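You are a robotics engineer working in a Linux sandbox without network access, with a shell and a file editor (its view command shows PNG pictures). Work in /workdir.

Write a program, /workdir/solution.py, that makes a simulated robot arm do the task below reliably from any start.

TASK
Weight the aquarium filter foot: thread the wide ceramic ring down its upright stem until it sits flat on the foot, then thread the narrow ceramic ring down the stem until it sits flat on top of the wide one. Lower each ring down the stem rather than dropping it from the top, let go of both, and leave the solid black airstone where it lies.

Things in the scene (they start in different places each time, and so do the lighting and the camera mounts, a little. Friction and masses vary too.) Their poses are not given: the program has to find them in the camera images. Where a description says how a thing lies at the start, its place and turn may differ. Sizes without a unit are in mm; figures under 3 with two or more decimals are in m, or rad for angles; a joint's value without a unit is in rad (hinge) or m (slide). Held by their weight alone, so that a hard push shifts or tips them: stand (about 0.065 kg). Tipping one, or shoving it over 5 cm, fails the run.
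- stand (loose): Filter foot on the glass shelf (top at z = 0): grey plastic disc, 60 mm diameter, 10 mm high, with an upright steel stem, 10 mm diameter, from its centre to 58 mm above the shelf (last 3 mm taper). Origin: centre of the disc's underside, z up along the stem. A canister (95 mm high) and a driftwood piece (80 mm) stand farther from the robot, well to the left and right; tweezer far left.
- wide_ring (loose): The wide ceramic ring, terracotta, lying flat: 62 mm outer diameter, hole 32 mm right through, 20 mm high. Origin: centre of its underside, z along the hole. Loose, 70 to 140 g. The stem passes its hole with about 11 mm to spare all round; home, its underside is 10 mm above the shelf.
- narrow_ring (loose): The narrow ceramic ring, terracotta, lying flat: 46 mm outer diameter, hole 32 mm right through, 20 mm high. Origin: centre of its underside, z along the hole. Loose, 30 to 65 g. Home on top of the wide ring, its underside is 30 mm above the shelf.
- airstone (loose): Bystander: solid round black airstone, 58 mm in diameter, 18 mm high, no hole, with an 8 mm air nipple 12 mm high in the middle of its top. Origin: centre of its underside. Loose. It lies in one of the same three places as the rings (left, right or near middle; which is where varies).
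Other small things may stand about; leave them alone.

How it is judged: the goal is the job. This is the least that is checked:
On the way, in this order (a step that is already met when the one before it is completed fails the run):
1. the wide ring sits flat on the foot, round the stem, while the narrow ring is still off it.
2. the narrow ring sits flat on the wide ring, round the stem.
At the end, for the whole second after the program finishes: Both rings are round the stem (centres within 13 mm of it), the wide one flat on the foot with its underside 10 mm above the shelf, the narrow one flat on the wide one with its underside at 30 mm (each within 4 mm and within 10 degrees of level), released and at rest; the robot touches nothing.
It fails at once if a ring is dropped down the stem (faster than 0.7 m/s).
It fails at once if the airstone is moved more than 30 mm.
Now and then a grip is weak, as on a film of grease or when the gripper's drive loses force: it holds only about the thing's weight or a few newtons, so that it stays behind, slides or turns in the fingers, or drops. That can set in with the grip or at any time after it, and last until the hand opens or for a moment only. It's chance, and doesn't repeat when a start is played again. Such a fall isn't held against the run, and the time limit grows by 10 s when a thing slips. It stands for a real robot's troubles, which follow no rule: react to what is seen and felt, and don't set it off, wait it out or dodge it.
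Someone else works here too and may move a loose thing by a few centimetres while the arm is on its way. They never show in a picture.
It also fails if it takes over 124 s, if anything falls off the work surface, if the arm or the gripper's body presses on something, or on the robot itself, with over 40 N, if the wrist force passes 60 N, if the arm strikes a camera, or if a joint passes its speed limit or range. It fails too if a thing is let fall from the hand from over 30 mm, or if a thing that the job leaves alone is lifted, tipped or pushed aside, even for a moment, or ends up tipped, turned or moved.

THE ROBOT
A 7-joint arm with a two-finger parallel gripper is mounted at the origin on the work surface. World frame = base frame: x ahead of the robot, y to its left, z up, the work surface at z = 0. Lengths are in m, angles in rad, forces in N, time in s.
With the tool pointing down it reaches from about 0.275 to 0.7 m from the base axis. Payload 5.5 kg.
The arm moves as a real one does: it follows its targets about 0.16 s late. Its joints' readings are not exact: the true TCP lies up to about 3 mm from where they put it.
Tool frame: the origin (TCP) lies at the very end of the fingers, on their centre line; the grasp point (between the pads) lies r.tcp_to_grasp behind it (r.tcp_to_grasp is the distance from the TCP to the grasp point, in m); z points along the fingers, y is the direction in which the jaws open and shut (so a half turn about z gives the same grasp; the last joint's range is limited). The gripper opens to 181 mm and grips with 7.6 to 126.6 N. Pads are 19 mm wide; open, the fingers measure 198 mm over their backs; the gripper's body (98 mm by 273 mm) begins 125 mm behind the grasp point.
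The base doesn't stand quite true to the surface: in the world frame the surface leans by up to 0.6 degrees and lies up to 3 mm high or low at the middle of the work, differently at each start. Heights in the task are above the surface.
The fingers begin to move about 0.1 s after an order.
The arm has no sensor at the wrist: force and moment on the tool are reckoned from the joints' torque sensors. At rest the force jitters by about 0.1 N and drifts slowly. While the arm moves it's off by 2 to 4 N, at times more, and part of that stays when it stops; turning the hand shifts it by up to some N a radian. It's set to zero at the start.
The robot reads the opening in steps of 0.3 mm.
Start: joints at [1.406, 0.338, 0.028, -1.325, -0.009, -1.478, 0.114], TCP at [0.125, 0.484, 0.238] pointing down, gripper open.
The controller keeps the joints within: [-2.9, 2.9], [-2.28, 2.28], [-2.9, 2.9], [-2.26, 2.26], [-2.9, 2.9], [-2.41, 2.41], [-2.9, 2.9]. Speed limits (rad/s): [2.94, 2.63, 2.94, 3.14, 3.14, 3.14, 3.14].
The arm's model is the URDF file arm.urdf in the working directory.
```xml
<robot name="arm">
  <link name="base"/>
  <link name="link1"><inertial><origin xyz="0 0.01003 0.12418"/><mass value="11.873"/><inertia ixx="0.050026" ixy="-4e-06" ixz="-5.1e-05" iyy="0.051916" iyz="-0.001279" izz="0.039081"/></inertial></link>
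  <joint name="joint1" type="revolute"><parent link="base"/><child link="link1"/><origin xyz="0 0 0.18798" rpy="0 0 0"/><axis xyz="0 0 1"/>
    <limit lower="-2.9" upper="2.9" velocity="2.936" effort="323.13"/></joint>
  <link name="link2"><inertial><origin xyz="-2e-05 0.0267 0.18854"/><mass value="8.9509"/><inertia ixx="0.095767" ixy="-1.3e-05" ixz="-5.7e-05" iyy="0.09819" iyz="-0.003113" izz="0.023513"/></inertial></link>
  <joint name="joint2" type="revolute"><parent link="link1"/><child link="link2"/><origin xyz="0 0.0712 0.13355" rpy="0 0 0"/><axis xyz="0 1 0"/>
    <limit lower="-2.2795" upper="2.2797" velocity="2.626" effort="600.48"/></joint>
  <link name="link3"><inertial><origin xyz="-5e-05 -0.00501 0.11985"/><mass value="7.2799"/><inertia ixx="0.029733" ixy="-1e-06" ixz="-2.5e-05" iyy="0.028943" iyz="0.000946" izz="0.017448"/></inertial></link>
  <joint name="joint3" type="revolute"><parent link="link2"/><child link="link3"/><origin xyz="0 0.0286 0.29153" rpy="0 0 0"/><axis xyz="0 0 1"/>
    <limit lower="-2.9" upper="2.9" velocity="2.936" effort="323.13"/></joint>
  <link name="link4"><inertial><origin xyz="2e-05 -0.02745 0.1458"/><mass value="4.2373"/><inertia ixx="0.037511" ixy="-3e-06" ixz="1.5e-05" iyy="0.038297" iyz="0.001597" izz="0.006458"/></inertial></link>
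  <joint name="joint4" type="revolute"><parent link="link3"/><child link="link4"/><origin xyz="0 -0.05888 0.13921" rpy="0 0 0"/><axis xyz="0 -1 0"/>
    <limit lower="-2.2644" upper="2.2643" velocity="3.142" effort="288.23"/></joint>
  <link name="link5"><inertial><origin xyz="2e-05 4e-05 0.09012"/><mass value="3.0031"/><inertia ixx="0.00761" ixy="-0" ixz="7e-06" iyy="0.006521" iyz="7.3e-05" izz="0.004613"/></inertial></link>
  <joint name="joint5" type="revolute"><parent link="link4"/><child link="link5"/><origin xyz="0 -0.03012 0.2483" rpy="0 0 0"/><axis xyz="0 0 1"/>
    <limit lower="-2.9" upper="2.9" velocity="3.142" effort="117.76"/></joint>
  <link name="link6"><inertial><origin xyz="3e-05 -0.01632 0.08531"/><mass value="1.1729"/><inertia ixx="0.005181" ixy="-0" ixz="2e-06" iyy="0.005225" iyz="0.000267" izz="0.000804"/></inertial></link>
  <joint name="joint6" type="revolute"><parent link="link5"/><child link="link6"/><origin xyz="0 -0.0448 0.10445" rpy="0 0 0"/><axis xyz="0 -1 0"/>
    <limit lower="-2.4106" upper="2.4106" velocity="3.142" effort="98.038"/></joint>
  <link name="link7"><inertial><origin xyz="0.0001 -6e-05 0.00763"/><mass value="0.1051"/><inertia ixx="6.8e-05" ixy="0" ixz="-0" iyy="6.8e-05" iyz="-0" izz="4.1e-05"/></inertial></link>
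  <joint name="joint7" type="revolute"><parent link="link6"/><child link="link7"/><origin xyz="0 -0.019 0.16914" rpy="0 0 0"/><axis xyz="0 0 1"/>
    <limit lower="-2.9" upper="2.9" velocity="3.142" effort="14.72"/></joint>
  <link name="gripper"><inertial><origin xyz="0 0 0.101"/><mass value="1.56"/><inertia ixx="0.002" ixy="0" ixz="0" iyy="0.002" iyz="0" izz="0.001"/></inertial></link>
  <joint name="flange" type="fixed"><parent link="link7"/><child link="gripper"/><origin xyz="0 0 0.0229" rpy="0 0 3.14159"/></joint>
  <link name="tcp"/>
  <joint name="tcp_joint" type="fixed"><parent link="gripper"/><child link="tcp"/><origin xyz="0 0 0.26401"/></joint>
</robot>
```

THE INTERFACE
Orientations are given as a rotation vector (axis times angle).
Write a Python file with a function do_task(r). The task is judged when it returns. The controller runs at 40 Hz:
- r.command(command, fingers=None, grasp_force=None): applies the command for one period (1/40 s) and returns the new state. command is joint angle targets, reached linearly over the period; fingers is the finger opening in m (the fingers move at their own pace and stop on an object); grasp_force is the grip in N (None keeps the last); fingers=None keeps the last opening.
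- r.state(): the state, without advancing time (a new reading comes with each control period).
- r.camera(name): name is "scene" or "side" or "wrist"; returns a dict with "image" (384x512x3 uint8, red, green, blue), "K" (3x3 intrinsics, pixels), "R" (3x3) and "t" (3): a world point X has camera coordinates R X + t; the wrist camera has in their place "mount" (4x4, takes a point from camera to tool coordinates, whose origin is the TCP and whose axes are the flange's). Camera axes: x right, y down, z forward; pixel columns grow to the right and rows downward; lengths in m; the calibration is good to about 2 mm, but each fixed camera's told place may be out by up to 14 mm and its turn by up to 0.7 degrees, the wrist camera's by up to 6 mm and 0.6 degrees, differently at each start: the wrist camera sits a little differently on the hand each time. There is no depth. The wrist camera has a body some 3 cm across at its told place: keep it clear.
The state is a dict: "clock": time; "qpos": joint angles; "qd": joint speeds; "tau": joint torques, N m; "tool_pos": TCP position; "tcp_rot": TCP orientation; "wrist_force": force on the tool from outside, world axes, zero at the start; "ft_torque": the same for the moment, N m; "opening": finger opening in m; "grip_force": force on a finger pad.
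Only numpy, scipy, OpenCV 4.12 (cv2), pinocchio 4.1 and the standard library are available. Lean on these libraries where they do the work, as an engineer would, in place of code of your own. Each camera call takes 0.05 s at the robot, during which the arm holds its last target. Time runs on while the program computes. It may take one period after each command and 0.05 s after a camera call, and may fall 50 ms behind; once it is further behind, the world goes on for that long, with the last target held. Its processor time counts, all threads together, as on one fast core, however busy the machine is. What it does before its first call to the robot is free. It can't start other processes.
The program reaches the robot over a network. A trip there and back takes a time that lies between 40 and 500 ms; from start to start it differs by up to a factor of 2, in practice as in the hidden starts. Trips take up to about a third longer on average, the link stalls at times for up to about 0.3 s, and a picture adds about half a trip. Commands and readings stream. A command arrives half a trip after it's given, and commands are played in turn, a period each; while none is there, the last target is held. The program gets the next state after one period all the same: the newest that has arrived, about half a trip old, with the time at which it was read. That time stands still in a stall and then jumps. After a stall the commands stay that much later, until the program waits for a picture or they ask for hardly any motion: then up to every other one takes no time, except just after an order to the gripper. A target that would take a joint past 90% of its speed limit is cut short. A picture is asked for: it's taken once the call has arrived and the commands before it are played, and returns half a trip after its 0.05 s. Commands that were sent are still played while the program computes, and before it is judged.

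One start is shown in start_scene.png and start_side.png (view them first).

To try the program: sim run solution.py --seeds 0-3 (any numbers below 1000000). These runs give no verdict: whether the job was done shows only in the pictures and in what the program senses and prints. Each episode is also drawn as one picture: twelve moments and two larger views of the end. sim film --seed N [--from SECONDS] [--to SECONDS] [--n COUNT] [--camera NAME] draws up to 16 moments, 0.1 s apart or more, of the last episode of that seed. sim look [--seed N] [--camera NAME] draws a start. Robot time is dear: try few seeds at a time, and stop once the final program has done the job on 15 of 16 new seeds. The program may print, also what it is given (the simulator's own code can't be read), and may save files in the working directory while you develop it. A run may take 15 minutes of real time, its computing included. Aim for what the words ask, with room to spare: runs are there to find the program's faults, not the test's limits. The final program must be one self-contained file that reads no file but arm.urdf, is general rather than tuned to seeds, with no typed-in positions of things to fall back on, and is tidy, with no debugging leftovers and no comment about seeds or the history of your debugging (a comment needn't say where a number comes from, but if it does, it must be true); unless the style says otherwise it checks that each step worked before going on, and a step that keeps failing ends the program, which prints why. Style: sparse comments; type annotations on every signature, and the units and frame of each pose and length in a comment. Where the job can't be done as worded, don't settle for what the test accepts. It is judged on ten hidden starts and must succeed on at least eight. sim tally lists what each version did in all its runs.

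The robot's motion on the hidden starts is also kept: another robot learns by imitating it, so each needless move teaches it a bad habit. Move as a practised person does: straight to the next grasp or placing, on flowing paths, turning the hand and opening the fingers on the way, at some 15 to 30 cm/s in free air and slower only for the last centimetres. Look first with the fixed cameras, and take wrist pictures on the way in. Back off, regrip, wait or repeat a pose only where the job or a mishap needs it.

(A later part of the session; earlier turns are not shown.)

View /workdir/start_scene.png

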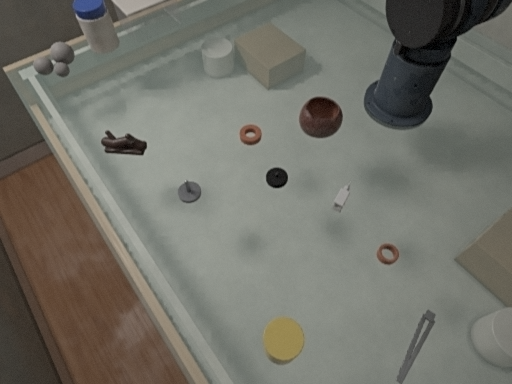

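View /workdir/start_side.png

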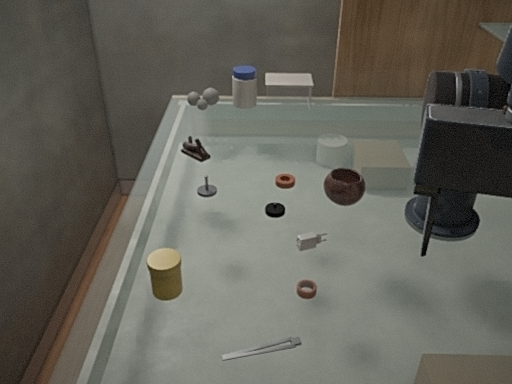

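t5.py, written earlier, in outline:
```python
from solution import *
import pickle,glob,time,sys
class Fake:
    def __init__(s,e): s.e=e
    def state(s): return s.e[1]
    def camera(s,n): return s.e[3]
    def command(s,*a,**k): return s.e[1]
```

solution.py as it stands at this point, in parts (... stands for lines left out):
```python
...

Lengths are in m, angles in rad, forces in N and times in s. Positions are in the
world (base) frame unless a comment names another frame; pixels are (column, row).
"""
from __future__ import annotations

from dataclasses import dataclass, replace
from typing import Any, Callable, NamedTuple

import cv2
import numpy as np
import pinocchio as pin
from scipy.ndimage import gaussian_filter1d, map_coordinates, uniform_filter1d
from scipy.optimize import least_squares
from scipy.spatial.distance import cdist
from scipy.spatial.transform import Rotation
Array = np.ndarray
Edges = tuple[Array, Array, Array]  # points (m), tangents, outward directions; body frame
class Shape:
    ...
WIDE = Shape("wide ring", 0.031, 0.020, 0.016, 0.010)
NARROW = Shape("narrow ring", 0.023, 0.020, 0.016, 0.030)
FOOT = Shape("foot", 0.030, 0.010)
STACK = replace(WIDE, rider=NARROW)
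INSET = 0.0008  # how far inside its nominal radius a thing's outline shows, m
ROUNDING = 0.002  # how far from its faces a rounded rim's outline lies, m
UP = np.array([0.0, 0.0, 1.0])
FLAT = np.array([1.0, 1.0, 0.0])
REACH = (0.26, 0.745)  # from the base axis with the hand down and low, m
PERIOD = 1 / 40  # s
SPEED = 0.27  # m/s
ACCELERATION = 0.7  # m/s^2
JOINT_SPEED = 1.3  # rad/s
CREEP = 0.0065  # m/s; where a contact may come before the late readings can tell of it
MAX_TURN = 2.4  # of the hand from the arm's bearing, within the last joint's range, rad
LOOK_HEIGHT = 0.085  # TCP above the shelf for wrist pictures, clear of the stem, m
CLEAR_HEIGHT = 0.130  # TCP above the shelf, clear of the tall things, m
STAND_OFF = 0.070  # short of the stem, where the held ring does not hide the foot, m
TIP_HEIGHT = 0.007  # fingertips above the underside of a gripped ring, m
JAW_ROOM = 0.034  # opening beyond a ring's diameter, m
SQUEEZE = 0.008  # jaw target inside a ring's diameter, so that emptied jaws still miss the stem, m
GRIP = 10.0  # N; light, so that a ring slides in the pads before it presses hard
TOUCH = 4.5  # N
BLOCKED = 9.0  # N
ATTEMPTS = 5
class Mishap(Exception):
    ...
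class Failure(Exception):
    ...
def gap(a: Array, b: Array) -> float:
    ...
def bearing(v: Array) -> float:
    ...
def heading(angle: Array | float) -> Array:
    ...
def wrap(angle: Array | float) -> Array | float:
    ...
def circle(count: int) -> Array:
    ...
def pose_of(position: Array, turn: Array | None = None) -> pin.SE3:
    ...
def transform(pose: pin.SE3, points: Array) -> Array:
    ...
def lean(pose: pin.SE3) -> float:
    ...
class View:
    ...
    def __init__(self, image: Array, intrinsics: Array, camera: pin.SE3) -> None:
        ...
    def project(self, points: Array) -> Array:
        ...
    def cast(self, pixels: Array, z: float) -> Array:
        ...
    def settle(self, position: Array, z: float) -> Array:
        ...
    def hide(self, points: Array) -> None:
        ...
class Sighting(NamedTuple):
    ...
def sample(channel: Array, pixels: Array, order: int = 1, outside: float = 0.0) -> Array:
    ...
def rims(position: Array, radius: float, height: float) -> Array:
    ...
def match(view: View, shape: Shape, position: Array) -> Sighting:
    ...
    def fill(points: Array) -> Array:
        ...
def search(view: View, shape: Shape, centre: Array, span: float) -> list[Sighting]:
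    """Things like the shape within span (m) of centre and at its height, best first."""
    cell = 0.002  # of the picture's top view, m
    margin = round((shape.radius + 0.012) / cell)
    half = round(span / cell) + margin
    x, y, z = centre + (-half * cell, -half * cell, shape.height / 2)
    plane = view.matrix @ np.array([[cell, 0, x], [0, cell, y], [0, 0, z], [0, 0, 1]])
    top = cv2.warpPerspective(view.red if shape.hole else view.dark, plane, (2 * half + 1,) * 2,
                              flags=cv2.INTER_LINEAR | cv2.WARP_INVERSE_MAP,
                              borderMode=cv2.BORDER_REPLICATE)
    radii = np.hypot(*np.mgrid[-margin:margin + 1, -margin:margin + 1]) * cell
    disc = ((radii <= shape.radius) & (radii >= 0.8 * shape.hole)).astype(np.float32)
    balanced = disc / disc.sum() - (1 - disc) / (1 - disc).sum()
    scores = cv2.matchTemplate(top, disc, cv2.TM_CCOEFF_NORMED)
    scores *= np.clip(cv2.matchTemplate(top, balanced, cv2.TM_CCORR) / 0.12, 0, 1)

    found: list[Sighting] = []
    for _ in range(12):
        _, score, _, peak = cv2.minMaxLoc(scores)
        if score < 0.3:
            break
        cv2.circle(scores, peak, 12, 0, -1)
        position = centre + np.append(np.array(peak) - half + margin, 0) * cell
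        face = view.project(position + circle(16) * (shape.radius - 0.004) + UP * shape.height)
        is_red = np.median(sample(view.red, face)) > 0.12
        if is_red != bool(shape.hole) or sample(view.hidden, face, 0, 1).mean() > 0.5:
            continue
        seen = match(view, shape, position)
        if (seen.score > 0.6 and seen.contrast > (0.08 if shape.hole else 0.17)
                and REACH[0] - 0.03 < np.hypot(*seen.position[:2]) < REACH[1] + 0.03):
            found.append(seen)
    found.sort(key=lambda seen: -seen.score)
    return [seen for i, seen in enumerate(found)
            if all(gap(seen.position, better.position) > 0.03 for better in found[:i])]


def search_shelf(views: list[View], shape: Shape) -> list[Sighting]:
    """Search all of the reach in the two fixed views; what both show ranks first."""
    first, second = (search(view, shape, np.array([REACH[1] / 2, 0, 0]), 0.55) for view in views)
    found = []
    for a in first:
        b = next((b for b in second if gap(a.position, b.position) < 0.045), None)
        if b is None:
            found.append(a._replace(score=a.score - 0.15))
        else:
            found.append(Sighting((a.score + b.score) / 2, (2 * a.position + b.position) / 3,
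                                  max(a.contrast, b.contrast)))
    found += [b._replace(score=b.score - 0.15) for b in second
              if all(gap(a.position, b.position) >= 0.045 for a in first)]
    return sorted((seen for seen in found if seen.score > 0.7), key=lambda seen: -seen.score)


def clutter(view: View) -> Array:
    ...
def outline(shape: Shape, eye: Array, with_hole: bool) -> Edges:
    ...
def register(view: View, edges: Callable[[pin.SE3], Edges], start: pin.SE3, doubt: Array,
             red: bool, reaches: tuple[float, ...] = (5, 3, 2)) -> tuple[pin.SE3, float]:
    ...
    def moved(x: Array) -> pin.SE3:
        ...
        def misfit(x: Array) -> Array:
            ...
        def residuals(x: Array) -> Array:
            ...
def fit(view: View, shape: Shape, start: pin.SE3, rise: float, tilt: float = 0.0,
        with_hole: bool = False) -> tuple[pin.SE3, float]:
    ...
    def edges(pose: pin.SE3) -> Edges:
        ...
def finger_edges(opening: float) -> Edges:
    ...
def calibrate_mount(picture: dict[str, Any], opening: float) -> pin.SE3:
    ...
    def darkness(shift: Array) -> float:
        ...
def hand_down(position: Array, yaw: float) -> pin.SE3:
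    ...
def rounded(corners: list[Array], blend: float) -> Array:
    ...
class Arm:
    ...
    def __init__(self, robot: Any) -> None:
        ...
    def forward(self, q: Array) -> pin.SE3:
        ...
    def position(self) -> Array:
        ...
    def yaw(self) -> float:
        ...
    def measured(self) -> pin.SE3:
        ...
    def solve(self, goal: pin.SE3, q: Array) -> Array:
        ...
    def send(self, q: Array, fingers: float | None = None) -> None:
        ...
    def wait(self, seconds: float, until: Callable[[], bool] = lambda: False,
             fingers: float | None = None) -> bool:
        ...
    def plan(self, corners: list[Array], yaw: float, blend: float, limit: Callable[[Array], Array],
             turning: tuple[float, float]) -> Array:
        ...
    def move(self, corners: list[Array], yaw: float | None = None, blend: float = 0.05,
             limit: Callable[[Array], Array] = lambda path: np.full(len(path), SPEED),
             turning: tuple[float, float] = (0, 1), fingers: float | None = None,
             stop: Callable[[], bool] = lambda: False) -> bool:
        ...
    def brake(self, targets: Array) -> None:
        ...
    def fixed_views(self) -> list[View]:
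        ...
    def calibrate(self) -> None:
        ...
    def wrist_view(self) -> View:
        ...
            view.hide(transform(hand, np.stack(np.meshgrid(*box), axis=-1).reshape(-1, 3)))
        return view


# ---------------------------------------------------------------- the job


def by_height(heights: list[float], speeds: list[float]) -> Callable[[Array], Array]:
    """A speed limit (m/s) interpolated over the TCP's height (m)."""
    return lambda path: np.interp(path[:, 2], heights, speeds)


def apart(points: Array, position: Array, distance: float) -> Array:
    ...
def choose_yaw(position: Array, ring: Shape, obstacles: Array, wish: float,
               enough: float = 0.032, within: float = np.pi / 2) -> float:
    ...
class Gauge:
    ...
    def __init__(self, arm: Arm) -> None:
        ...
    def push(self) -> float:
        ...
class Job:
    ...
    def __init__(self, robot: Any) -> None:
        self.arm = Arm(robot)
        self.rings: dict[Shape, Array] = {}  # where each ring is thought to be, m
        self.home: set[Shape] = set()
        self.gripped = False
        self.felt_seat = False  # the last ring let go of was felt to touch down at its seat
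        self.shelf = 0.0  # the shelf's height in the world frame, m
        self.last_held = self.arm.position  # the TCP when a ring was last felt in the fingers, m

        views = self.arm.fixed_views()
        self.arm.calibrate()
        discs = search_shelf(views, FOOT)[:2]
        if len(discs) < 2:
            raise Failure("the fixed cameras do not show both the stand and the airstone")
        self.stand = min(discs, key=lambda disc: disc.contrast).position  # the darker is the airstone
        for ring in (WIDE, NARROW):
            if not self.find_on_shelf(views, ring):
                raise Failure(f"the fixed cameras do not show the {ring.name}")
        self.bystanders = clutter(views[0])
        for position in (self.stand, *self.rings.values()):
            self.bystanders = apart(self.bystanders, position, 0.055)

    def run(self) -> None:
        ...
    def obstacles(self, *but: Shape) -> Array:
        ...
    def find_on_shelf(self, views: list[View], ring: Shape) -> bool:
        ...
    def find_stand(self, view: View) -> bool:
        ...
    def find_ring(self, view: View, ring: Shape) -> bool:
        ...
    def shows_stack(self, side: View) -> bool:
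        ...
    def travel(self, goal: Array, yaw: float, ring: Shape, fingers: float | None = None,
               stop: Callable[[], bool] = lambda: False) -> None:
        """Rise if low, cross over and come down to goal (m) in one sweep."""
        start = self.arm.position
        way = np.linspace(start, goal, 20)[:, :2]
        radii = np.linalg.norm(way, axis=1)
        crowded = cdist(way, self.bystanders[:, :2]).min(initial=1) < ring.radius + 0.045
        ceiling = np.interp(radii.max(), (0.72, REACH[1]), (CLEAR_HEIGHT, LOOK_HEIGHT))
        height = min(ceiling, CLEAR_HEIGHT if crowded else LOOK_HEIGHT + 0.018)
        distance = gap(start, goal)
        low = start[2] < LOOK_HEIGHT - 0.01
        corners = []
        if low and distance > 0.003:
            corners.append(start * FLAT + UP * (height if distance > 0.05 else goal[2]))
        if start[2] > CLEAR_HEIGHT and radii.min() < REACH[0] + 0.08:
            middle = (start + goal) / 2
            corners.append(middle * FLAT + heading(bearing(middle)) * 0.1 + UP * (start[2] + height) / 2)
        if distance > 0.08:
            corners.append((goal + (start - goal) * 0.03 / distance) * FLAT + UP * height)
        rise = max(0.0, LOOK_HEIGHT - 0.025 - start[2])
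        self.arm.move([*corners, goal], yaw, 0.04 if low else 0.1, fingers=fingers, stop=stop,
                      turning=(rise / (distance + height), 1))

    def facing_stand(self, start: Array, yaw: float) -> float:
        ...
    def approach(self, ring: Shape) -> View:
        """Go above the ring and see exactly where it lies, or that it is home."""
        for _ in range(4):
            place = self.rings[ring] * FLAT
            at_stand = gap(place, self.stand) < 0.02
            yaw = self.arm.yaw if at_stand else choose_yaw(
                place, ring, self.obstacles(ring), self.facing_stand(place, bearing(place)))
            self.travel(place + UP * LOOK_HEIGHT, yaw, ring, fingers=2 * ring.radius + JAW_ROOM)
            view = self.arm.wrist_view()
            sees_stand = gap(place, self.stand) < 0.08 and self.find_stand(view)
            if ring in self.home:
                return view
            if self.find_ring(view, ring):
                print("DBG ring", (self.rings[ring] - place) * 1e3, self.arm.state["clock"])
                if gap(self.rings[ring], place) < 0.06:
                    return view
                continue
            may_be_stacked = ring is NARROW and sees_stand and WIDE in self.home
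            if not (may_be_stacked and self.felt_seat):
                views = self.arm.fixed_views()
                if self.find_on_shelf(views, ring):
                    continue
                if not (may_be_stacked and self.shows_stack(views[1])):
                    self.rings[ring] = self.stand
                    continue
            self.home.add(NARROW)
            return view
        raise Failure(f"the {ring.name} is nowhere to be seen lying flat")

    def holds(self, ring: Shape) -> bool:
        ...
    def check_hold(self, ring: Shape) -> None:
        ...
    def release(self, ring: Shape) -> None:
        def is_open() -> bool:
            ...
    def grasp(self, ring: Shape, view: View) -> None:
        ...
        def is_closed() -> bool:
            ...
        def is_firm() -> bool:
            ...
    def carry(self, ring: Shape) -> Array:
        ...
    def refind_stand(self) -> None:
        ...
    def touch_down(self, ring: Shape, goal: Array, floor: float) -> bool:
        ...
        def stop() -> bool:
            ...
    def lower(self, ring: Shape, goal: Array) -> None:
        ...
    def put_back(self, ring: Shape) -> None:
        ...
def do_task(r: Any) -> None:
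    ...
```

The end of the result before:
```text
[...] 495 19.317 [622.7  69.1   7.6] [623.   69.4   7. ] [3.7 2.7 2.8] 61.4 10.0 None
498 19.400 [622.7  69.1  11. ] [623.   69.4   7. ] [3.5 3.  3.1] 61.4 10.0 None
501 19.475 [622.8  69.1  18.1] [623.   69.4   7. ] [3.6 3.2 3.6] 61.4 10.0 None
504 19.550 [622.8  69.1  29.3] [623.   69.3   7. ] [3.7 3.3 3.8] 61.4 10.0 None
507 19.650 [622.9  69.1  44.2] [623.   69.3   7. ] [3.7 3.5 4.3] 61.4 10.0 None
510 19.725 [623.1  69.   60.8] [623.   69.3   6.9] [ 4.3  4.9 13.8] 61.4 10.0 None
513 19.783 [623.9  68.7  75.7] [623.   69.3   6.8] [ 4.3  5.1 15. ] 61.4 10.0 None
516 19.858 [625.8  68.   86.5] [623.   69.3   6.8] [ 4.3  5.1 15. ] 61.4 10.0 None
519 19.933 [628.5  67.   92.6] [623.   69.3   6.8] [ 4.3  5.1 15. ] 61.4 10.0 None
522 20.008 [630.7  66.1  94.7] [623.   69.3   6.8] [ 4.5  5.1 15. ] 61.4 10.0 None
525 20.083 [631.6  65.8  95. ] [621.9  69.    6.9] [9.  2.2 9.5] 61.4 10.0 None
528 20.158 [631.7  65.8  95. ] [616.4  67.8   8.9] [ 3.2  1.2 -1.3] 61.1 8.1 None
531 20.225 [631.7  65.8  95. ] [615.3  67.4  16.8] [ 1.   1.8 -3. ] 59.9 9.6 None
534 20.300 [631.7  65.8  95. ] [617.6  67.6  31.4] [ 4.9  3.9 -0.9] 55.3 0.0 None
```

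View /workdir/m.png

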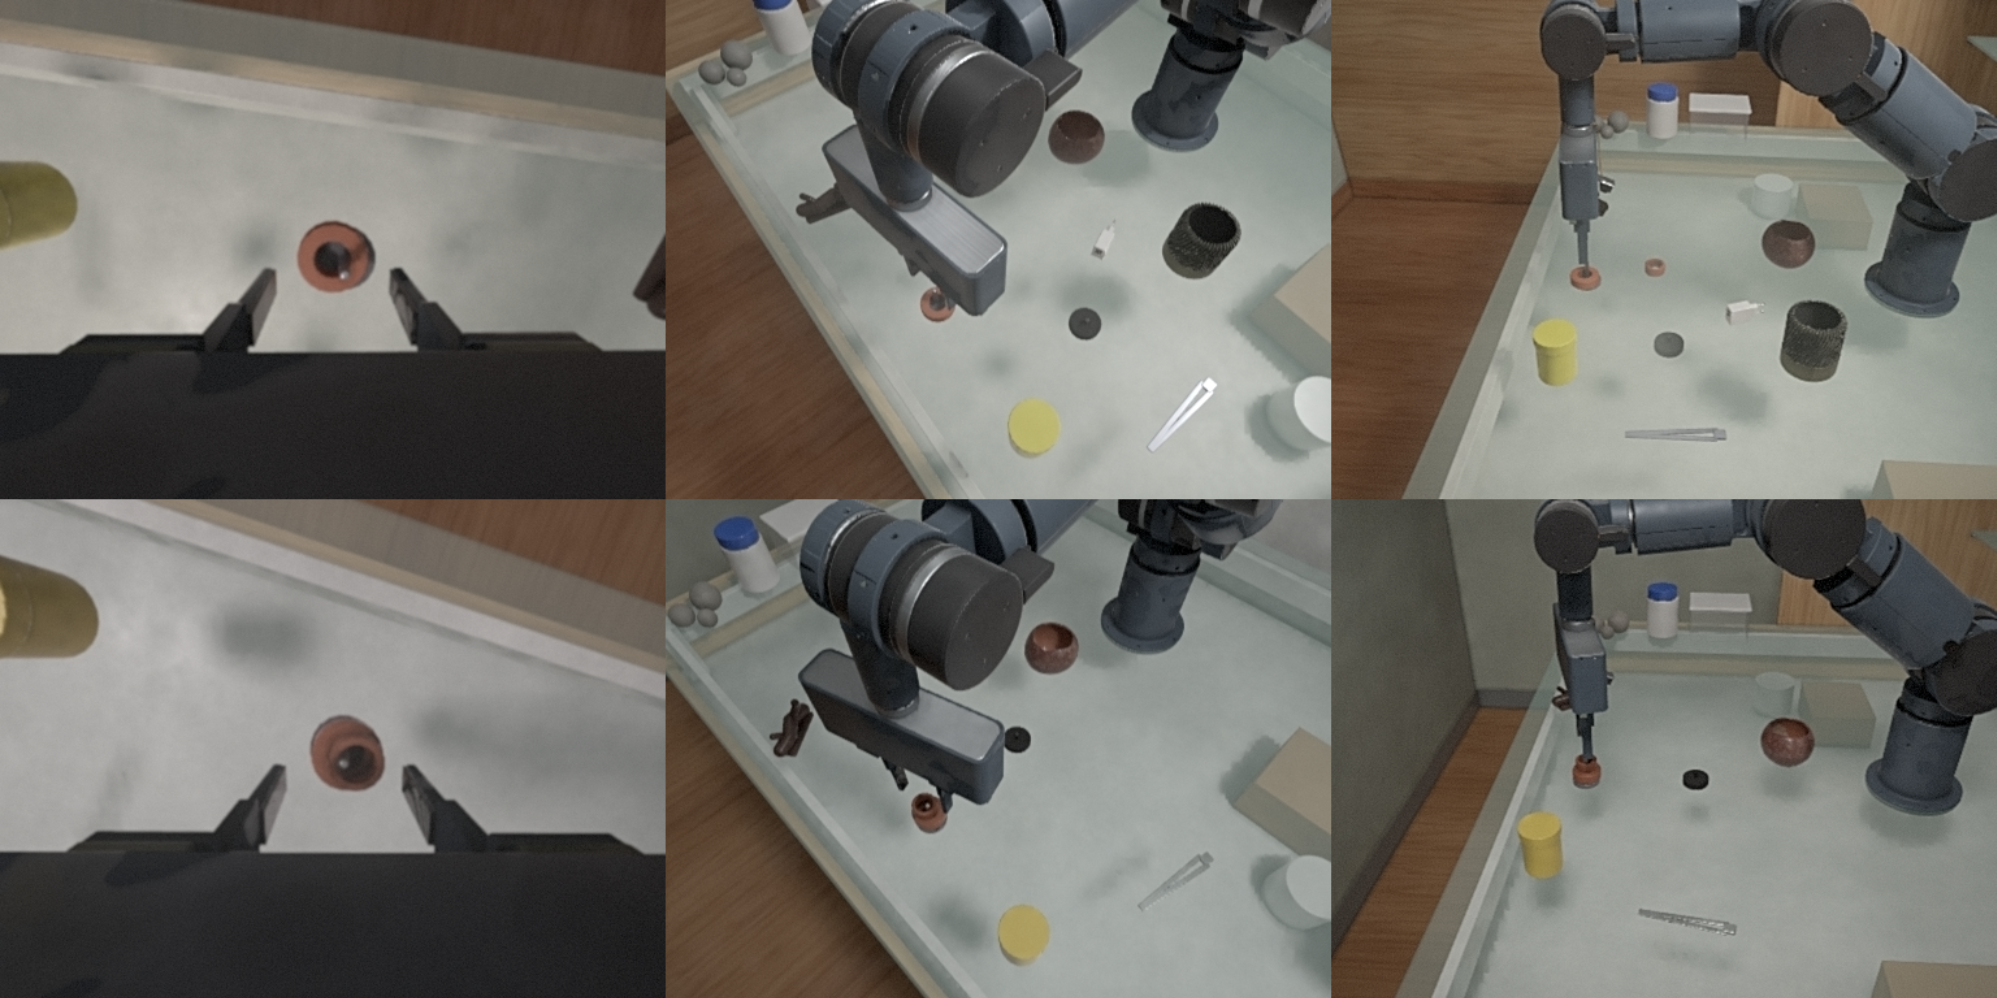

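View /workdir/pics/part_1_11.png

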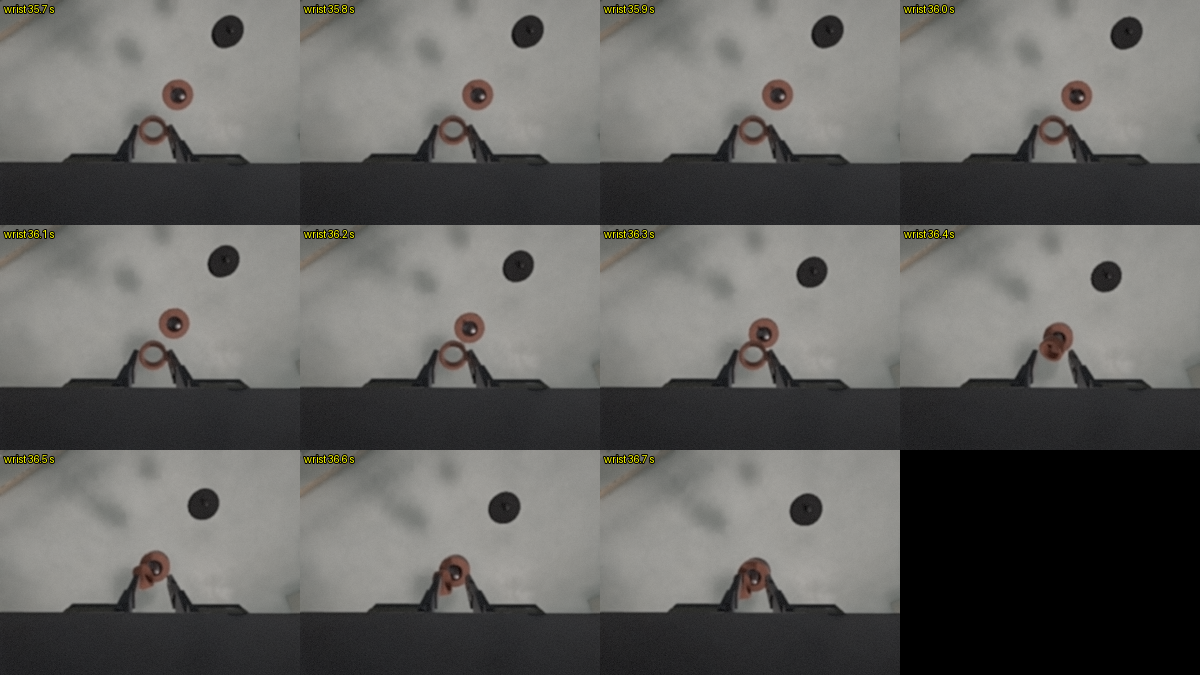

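```bash
cd /workdir; cat > t9.py <<'E'
import pickle,numpy as np,cv2,sys
L=pickle.load(open(sys.argv[1],'rb')); a,b=map(float,sys.argv[2:4])
E=[e for e in L if e[0]=='cmd' and a<e[1]['clock']<b]
n=len(E); t=np.array([e[1]['clock'] for e in E]); tc=t[0]+np.arange(n)*.025; tc+=np.percentile(t-tc,80)
Q=np.array([e[1]['qpos'] for e in E]); C=np.array([e[2] for e in E]); T=np.array([e[1]['tau'] for e in E])
im=np.full((1200,1600,3),255,'u1'); d=float(sys.argv[4])
for k,j in enumerate((0,1,3,5)):
    m=np.median(C[:,j])
    for x,y,col in((tc+d,C[:,j]-m,(255,0,0)),(t,Q[:,j]-m,(0,0,255)),(t,(T[:,j]-np.median(T[:,j]))/1000,(0,160,0))):
        cv2.polylines(im,[np.c_[(x-a)/(b-a)*1600,150+300*k-y*4000].astype('i4')],False,col)
cv2.imwrite('m.png',im)
E
python3 t9.py data/inj_14781_24523.pkl 17.5 21 0.6
cat > t10.py <<'E'
from t5 import *
import solution as S
for f,st in (('data/inj_14767_24521.pkl',(.709,.054,0)),('data/inj_14781_24523.pkl',(.702,.036,0)),('data/inj_14773_24524.pkl',(.583,-.003,0))):
    L=pickle.load(open(f,'rb')); C=[e for e in L if e[0]=='cam']; m=calibrate_mount(C[2][3],.181)
    V=[View(e[3]['image'],e[3]['K'],pin.SE3(e[3]['R'],e[3]['t']).inverse()) for e in C[-2:]]; st=np.array(st)
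    for v in V: print([(round(s.score,2),s.position*1e3) for s in search(v,NARROW,np.array([.37,0,0]),.55)])
    print([[round(s.score,3) for s in search(V[1],sh,st+UP*.01,.04)] for sh in(WIDE,STACK)])
    v,a=view_of(C[-3],m)
    for s in search(v,WIDE,st+UP*.01,.07): p,q=fit(v,WIDE,pose_of(s.position),.01); print(s.score,p.translation*1e3,q)
E
python3 t10.py
```

View /workdir/m.png

```text
[(0.74, array([714.,  56.,   0.]))]
[(0.84, array([707.3,  68.8,   0. ]))]
[[0.955], [0.885]]
0.9334543943405151 [710.3  54.4  13. ] 0.71875
[(0.75, array([692.,  20.,   0.]))]
[(0.83, array([700.2,  11.5,   0. ])), (0.7, array([ 216.3, -209.9,    0. ])), (0.62, array([ 280.5, -148.7,    0. ]))]
[[0.918], [0.941]]
0.8592740893363953 [704.6  34.8  15.5] 0.484375
[(0.67, array([586.5,  -0.3,   0. ]))]
[(0.75, array([588.7, -44.7,   0. ])), (0.74, array([589.1,  -4.1,   0. ])), (0.68, array([ 240.8, -208.4,    0. ]))]
[[0.783], [0.856]]
0.8356538414955139 [586.9   2.1  28.6] 0.484375
```

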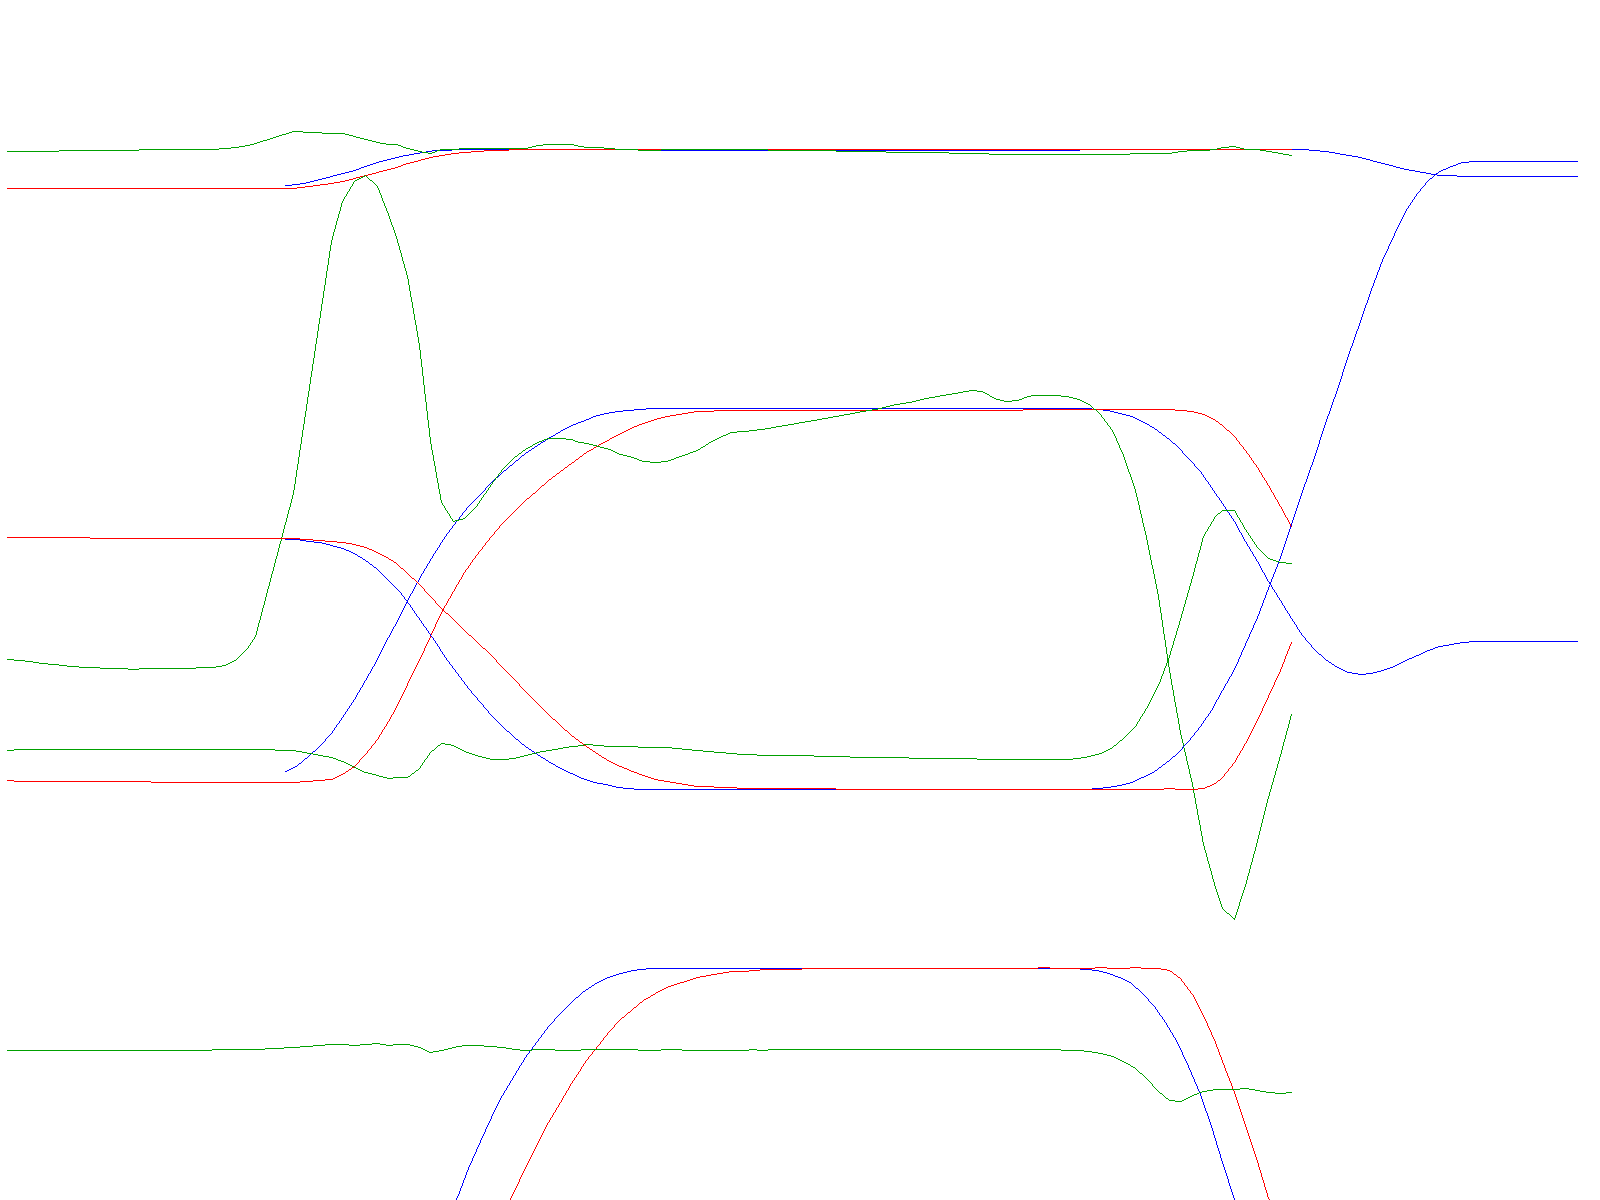

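```bash
cd /workdir; cat > edit.py <<'E'
s=open('solution.py').read()
def rep(a,b):
    global s
    assert s.count(a)==1,a
    s=s.replace(a,b)
def cut(a,b,new):
    global s
    i=s.index(a); j=s.index(b,i); s=s[:i]+new+s[j:]
rep('''
    found: list[Sighting] = []
    for _ in range(12):''','''    offsets = (np.arange(len(scores)) - half + margin) * cell
    reach = np.hypot(centre[0] + offsets, centre[1] + offsets[:, None])
    scores[(reach < REACH[0] - 0.03) | (reach > REACH[1] + 0.03)] = 0

    found: list[Sighting] = []
    for _ in range(16):''')
rep('np.append(np.array(peak) - half + margin, 0) * cell','np.append(offsets[list(peak)], 0)')
rep('''        if (seen.score > 0.6 and seen.contrast > (0.08 if shape.hole else 0.17)
                and REACH[0] - 0.03 < np.hypot(*seen.position[:2]) < REACH[1] + 0.03):''','''        if seen.score > 0.6 and seen.contrast > (0.08 if shape.hole else 0.17):''')
rep('a.score - 0.15','a.score - 0.1'); rep('b.score - 0.15','b.score - 0.1')
rep('''        self.arm.move([*corners, goal], yaw, 0.04 if low else 0.1, fingers=fingers, stop=stop,
                      turning=(rise / (distance + height), 1))''','''        # The big joints break free late, which drags the fingertips sideways in a brisk start.
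        limit = by_height(start[2] + np.array([0.003, 0.03]), [0.02 if low else SPEED, SPEED])
        self.arm.move([*corners, goal], yaw, 0.04 if low else 0.1, limit, (rise / (distance + height), 1),
                      fingers, stop)''')
rep('def by_height(heights: list[float], speeds: list[float])','def by_height(heights: Sequence[float], speeds: Sequence[float])')
rep('Callable, NamedTuple','Callable, NamedTuple, Sequence')
cut('            may_be_stacked = ','    def holds','''            if ring is NARROW and WIDE in self.home and sees_stand and self.felt_seat:
                self.home.add(NARROW)
            else:
                self.look_round(ring)
            if ring in self.home:
                return view
        raise Failure(f"the wrist camera does not show the {ring.name} lying flat")

    def look_round(self, ring: Shape) -> None:
        """Find a lost ring with the fixed cameras, drawing the arm out of their way if need be."""
        for arm_away in (False, True):
            if arm_away:
                self.arm.move([self.arm.position + UP * 0.01, self.rest], bearing(self.rest), 0.1)
            views = self.arm.fixed_views()
            if self.find_on_shelf(views, ring):
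                return
            if ring is NARROW and WIDE in self.home and self.shows_stack(views[1]):
                self.home.add(NARROW)
                return
        raise Failure(f"the {ring.name} is nowhere to be seen lying flat")

''')
rep('self.arm.move([self.arm.position + UP * 0.01, self.rest], bearing(self.rest), 0.1)','self.travel(self.rest, bearing(self.rest), ring)')
rep('''        self.last_held = self.arm.position  #''','''        self.rest = self.arm.position  # where the arm hides nothing from the fixed cameras, m
        self.last_held = self.rest  #''')
rep('''        if start[2] > CLEAR_HEIGHT and radii.min() < REACH[0] + 0.08:
            middle = (start + goal) / 2
            corners.append(middle * FLAT + heading(bearing(middle)) * 0.1 + UP * (start[2] + height) / 2)
        if distance > 0.08:''','''        if radii.min() < min(REACH[0] + 0.08, radii[0], radii[-1]):  # swing round the base
            middle = (start + goal) / 2 * FLAT
            corners.append(middle + heading(bearing(middle)) * 0.1 + UP * (max(start[2], goal[2]) + height) / 2)
        if distance > 0.08 and goal[2] < height:''')
rep('''        if distance > 0.08 and goal[2] < height:
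            corners.append((goal + (start - goal) * 0.03 / distance) * FLAT + UP * height)
''','''        if distance > 0.08 and goal[2] < height:
            corners.append((goal + (start - goal) * 0.03 / distance) * FLAT + UP * height)
        elif goal[2] > CLEAR_HEIGHT:
            corners.insert(int(low), (start + (goal - start) * 0.2) * FLAT + UP * (goal[2] + height) / 2)
''')
open('solution.py','w').write(s)
E
python3 edit.py; python3 t10.py; cat > t11.py <<'E'
from t5 import *
for f in sorted(glob.glob('data/[svci]*.pkl')):
    C=[e for e in pickle.load(open(f,'rb')) if e[0]=='cam']
    V=[View(e[3]['image'],e[3]['K'],pin.SE3(e[3]['R'],e[3]['t']).inverse()) for e in C[:2]]
    print(f[5:],*[sh.name[0]+' '+' '.join(f'{s.score:.2f}({s.contrast:.2f})' for s in search_shelf(V,sh)) for sh in(WIDE,NARROW,FOOT)],sep=' | ')
E
python3 t11.py
```

```text
[(0.74, array([714.,  56.,   0.]))]
[(0.84, array([707.3,  68.8,   0. ]))]
[[0.955], [0.885]]
0.9334543943405151 [710.3  54.4  13. ] 0.71875
[(0.75, array([692.,  20.,   0.]))]
[(0.83, array([700.2,  11.5,   0. ])), (0.7, array([ 216.3, -209.9,    0. ])), (0.62, array([ 280.5, -148.7,    0. ]))]
[[0.918], [0.941]]
0.8592740893363953 [704.6  34.8  15.5] 0.484375
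[(0.67, array([586.5,  -0.3,   0. ]))]
[(0.75, array([588.7, -44.7,   0. ])), (0.74, array([589.1,  -4.1,   0. ])), (0.68, array([ 240.8, -208.4,    0. ]))]
[[0.783], [0.856]]
0.8356538414955139 [586.9   2.1  28.6] 0.484375
cal_14285_9710.pkl | w 0.96(0.37) | n 0.96(0.36) 0.86(0.34) | f 0.94(1.22) 0.86(0.36)
cal_14285_9711.pkl | w 0.96(0.29) | n 0.95(0.25) 0.80(0.28) | f 0.96(0.95) 0.94(0.49)
inj_14634_19762.pkl | w 0.96(0.37) | n 0.95(0.37) 0.85(0.36) | f 0.95(1.38) 0.95(0.46) 0.72(0.30)
inj_14635_19759.pkl | w 0.88(0.32) | n 0.81(0.31) 0.76(0.30) | f 0.93(1.45) 0.77(0.45)
inj_14640_19757.pkl | w 0.96(0.31) | n 0.96(0.25) 0.91(0.30) | f 0.96(0.91) 0.94(0.29)
inj_14651_19758.pkl | w 0.95(0.24) | n 0.94(0.20) 0.85(0.23) | f 0.95(1.26) 0.93(0.45)
inj_14767_24521.pkl | w 0.96(0.31) | n 0.96(0.25) 0.91(0.30) | f 0.96(0.91) 0.94(0.29)
inj_14773_24524.pkl | w 0.88(0.32) | n 0.81(0.31) 0.76(0.30) | f 0.93(1.45) 0.77(0.45)
inj_14776_24522.pkl | w 0.95(0.24) | n 0.94(0.20) 0.85(0.23) | f 0.95(1.26) 0.93(0.45)
inj_14781_24523.pkl | w 0.96(0.37) | n 0.95(0.37) 0.85(0.36) | f 0.95(1.38) 0.95(0.46) 0.72(0.30)
solution_14480_12082.pkl | w 0.96(0.37) | n 0.96(0.36) 0.86(0.34) | f 0.94(1.22) 0.86(0.36)
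solution_14483_12085.pkl | w 0.94(0.43) | n 0.94(0.42) 0.89(0.43) | f 0.95(0.62) 0.95(1.54)
solution_14485_12084.pkl | w 0.96(0.29) | n 0.95(0.25) 0.80(0.28) | f 0.96(0.95) 0.94(0.49)
solution_14502_12086.pkl | w 0.95(0.40) | n 0.96(0.38) 0.90(0.39) | f 0.95(1.25) 0.94(0.48)
solution_14566_15827.pkl | w 0.95(0.40) | n 0.96(0.38) 0.90(0.39) | f 0.95(1.25) 0.94(0.48)
solution_14568_15829.pkl | w 0.96(0.35) | n 0.95(0.36) 0.87(0.35) | f 0.95(1.14) 0.93(0.52) 0.75(0.56)
solution_14569_15830.pkl | w 0.95(0.26) | n 0.90(0.26) 0.85(0.25) | f 0.96(0.98) 0.85(0.38) 0.70(0.39)
solution_14572_15831.pkl | w 0.96(0.36) | n 0.95(0.31) 0.86(0.34) | f 0.95(1.07) 0.88(0.34)
v0_13967_7398.pkl | w 0.94(0.40) | n 0.90(0.38) 0.85(0.39) 0.71(0.36) | f 0.95(0.59) 0.94(1.52) 0.72(1.77)
v0_13967_7399.pkl | w 0.95(0.40) | n 0.95(0.36) 0.93(0.38) | f 0.94(1.36) 0.93(0.47)
```

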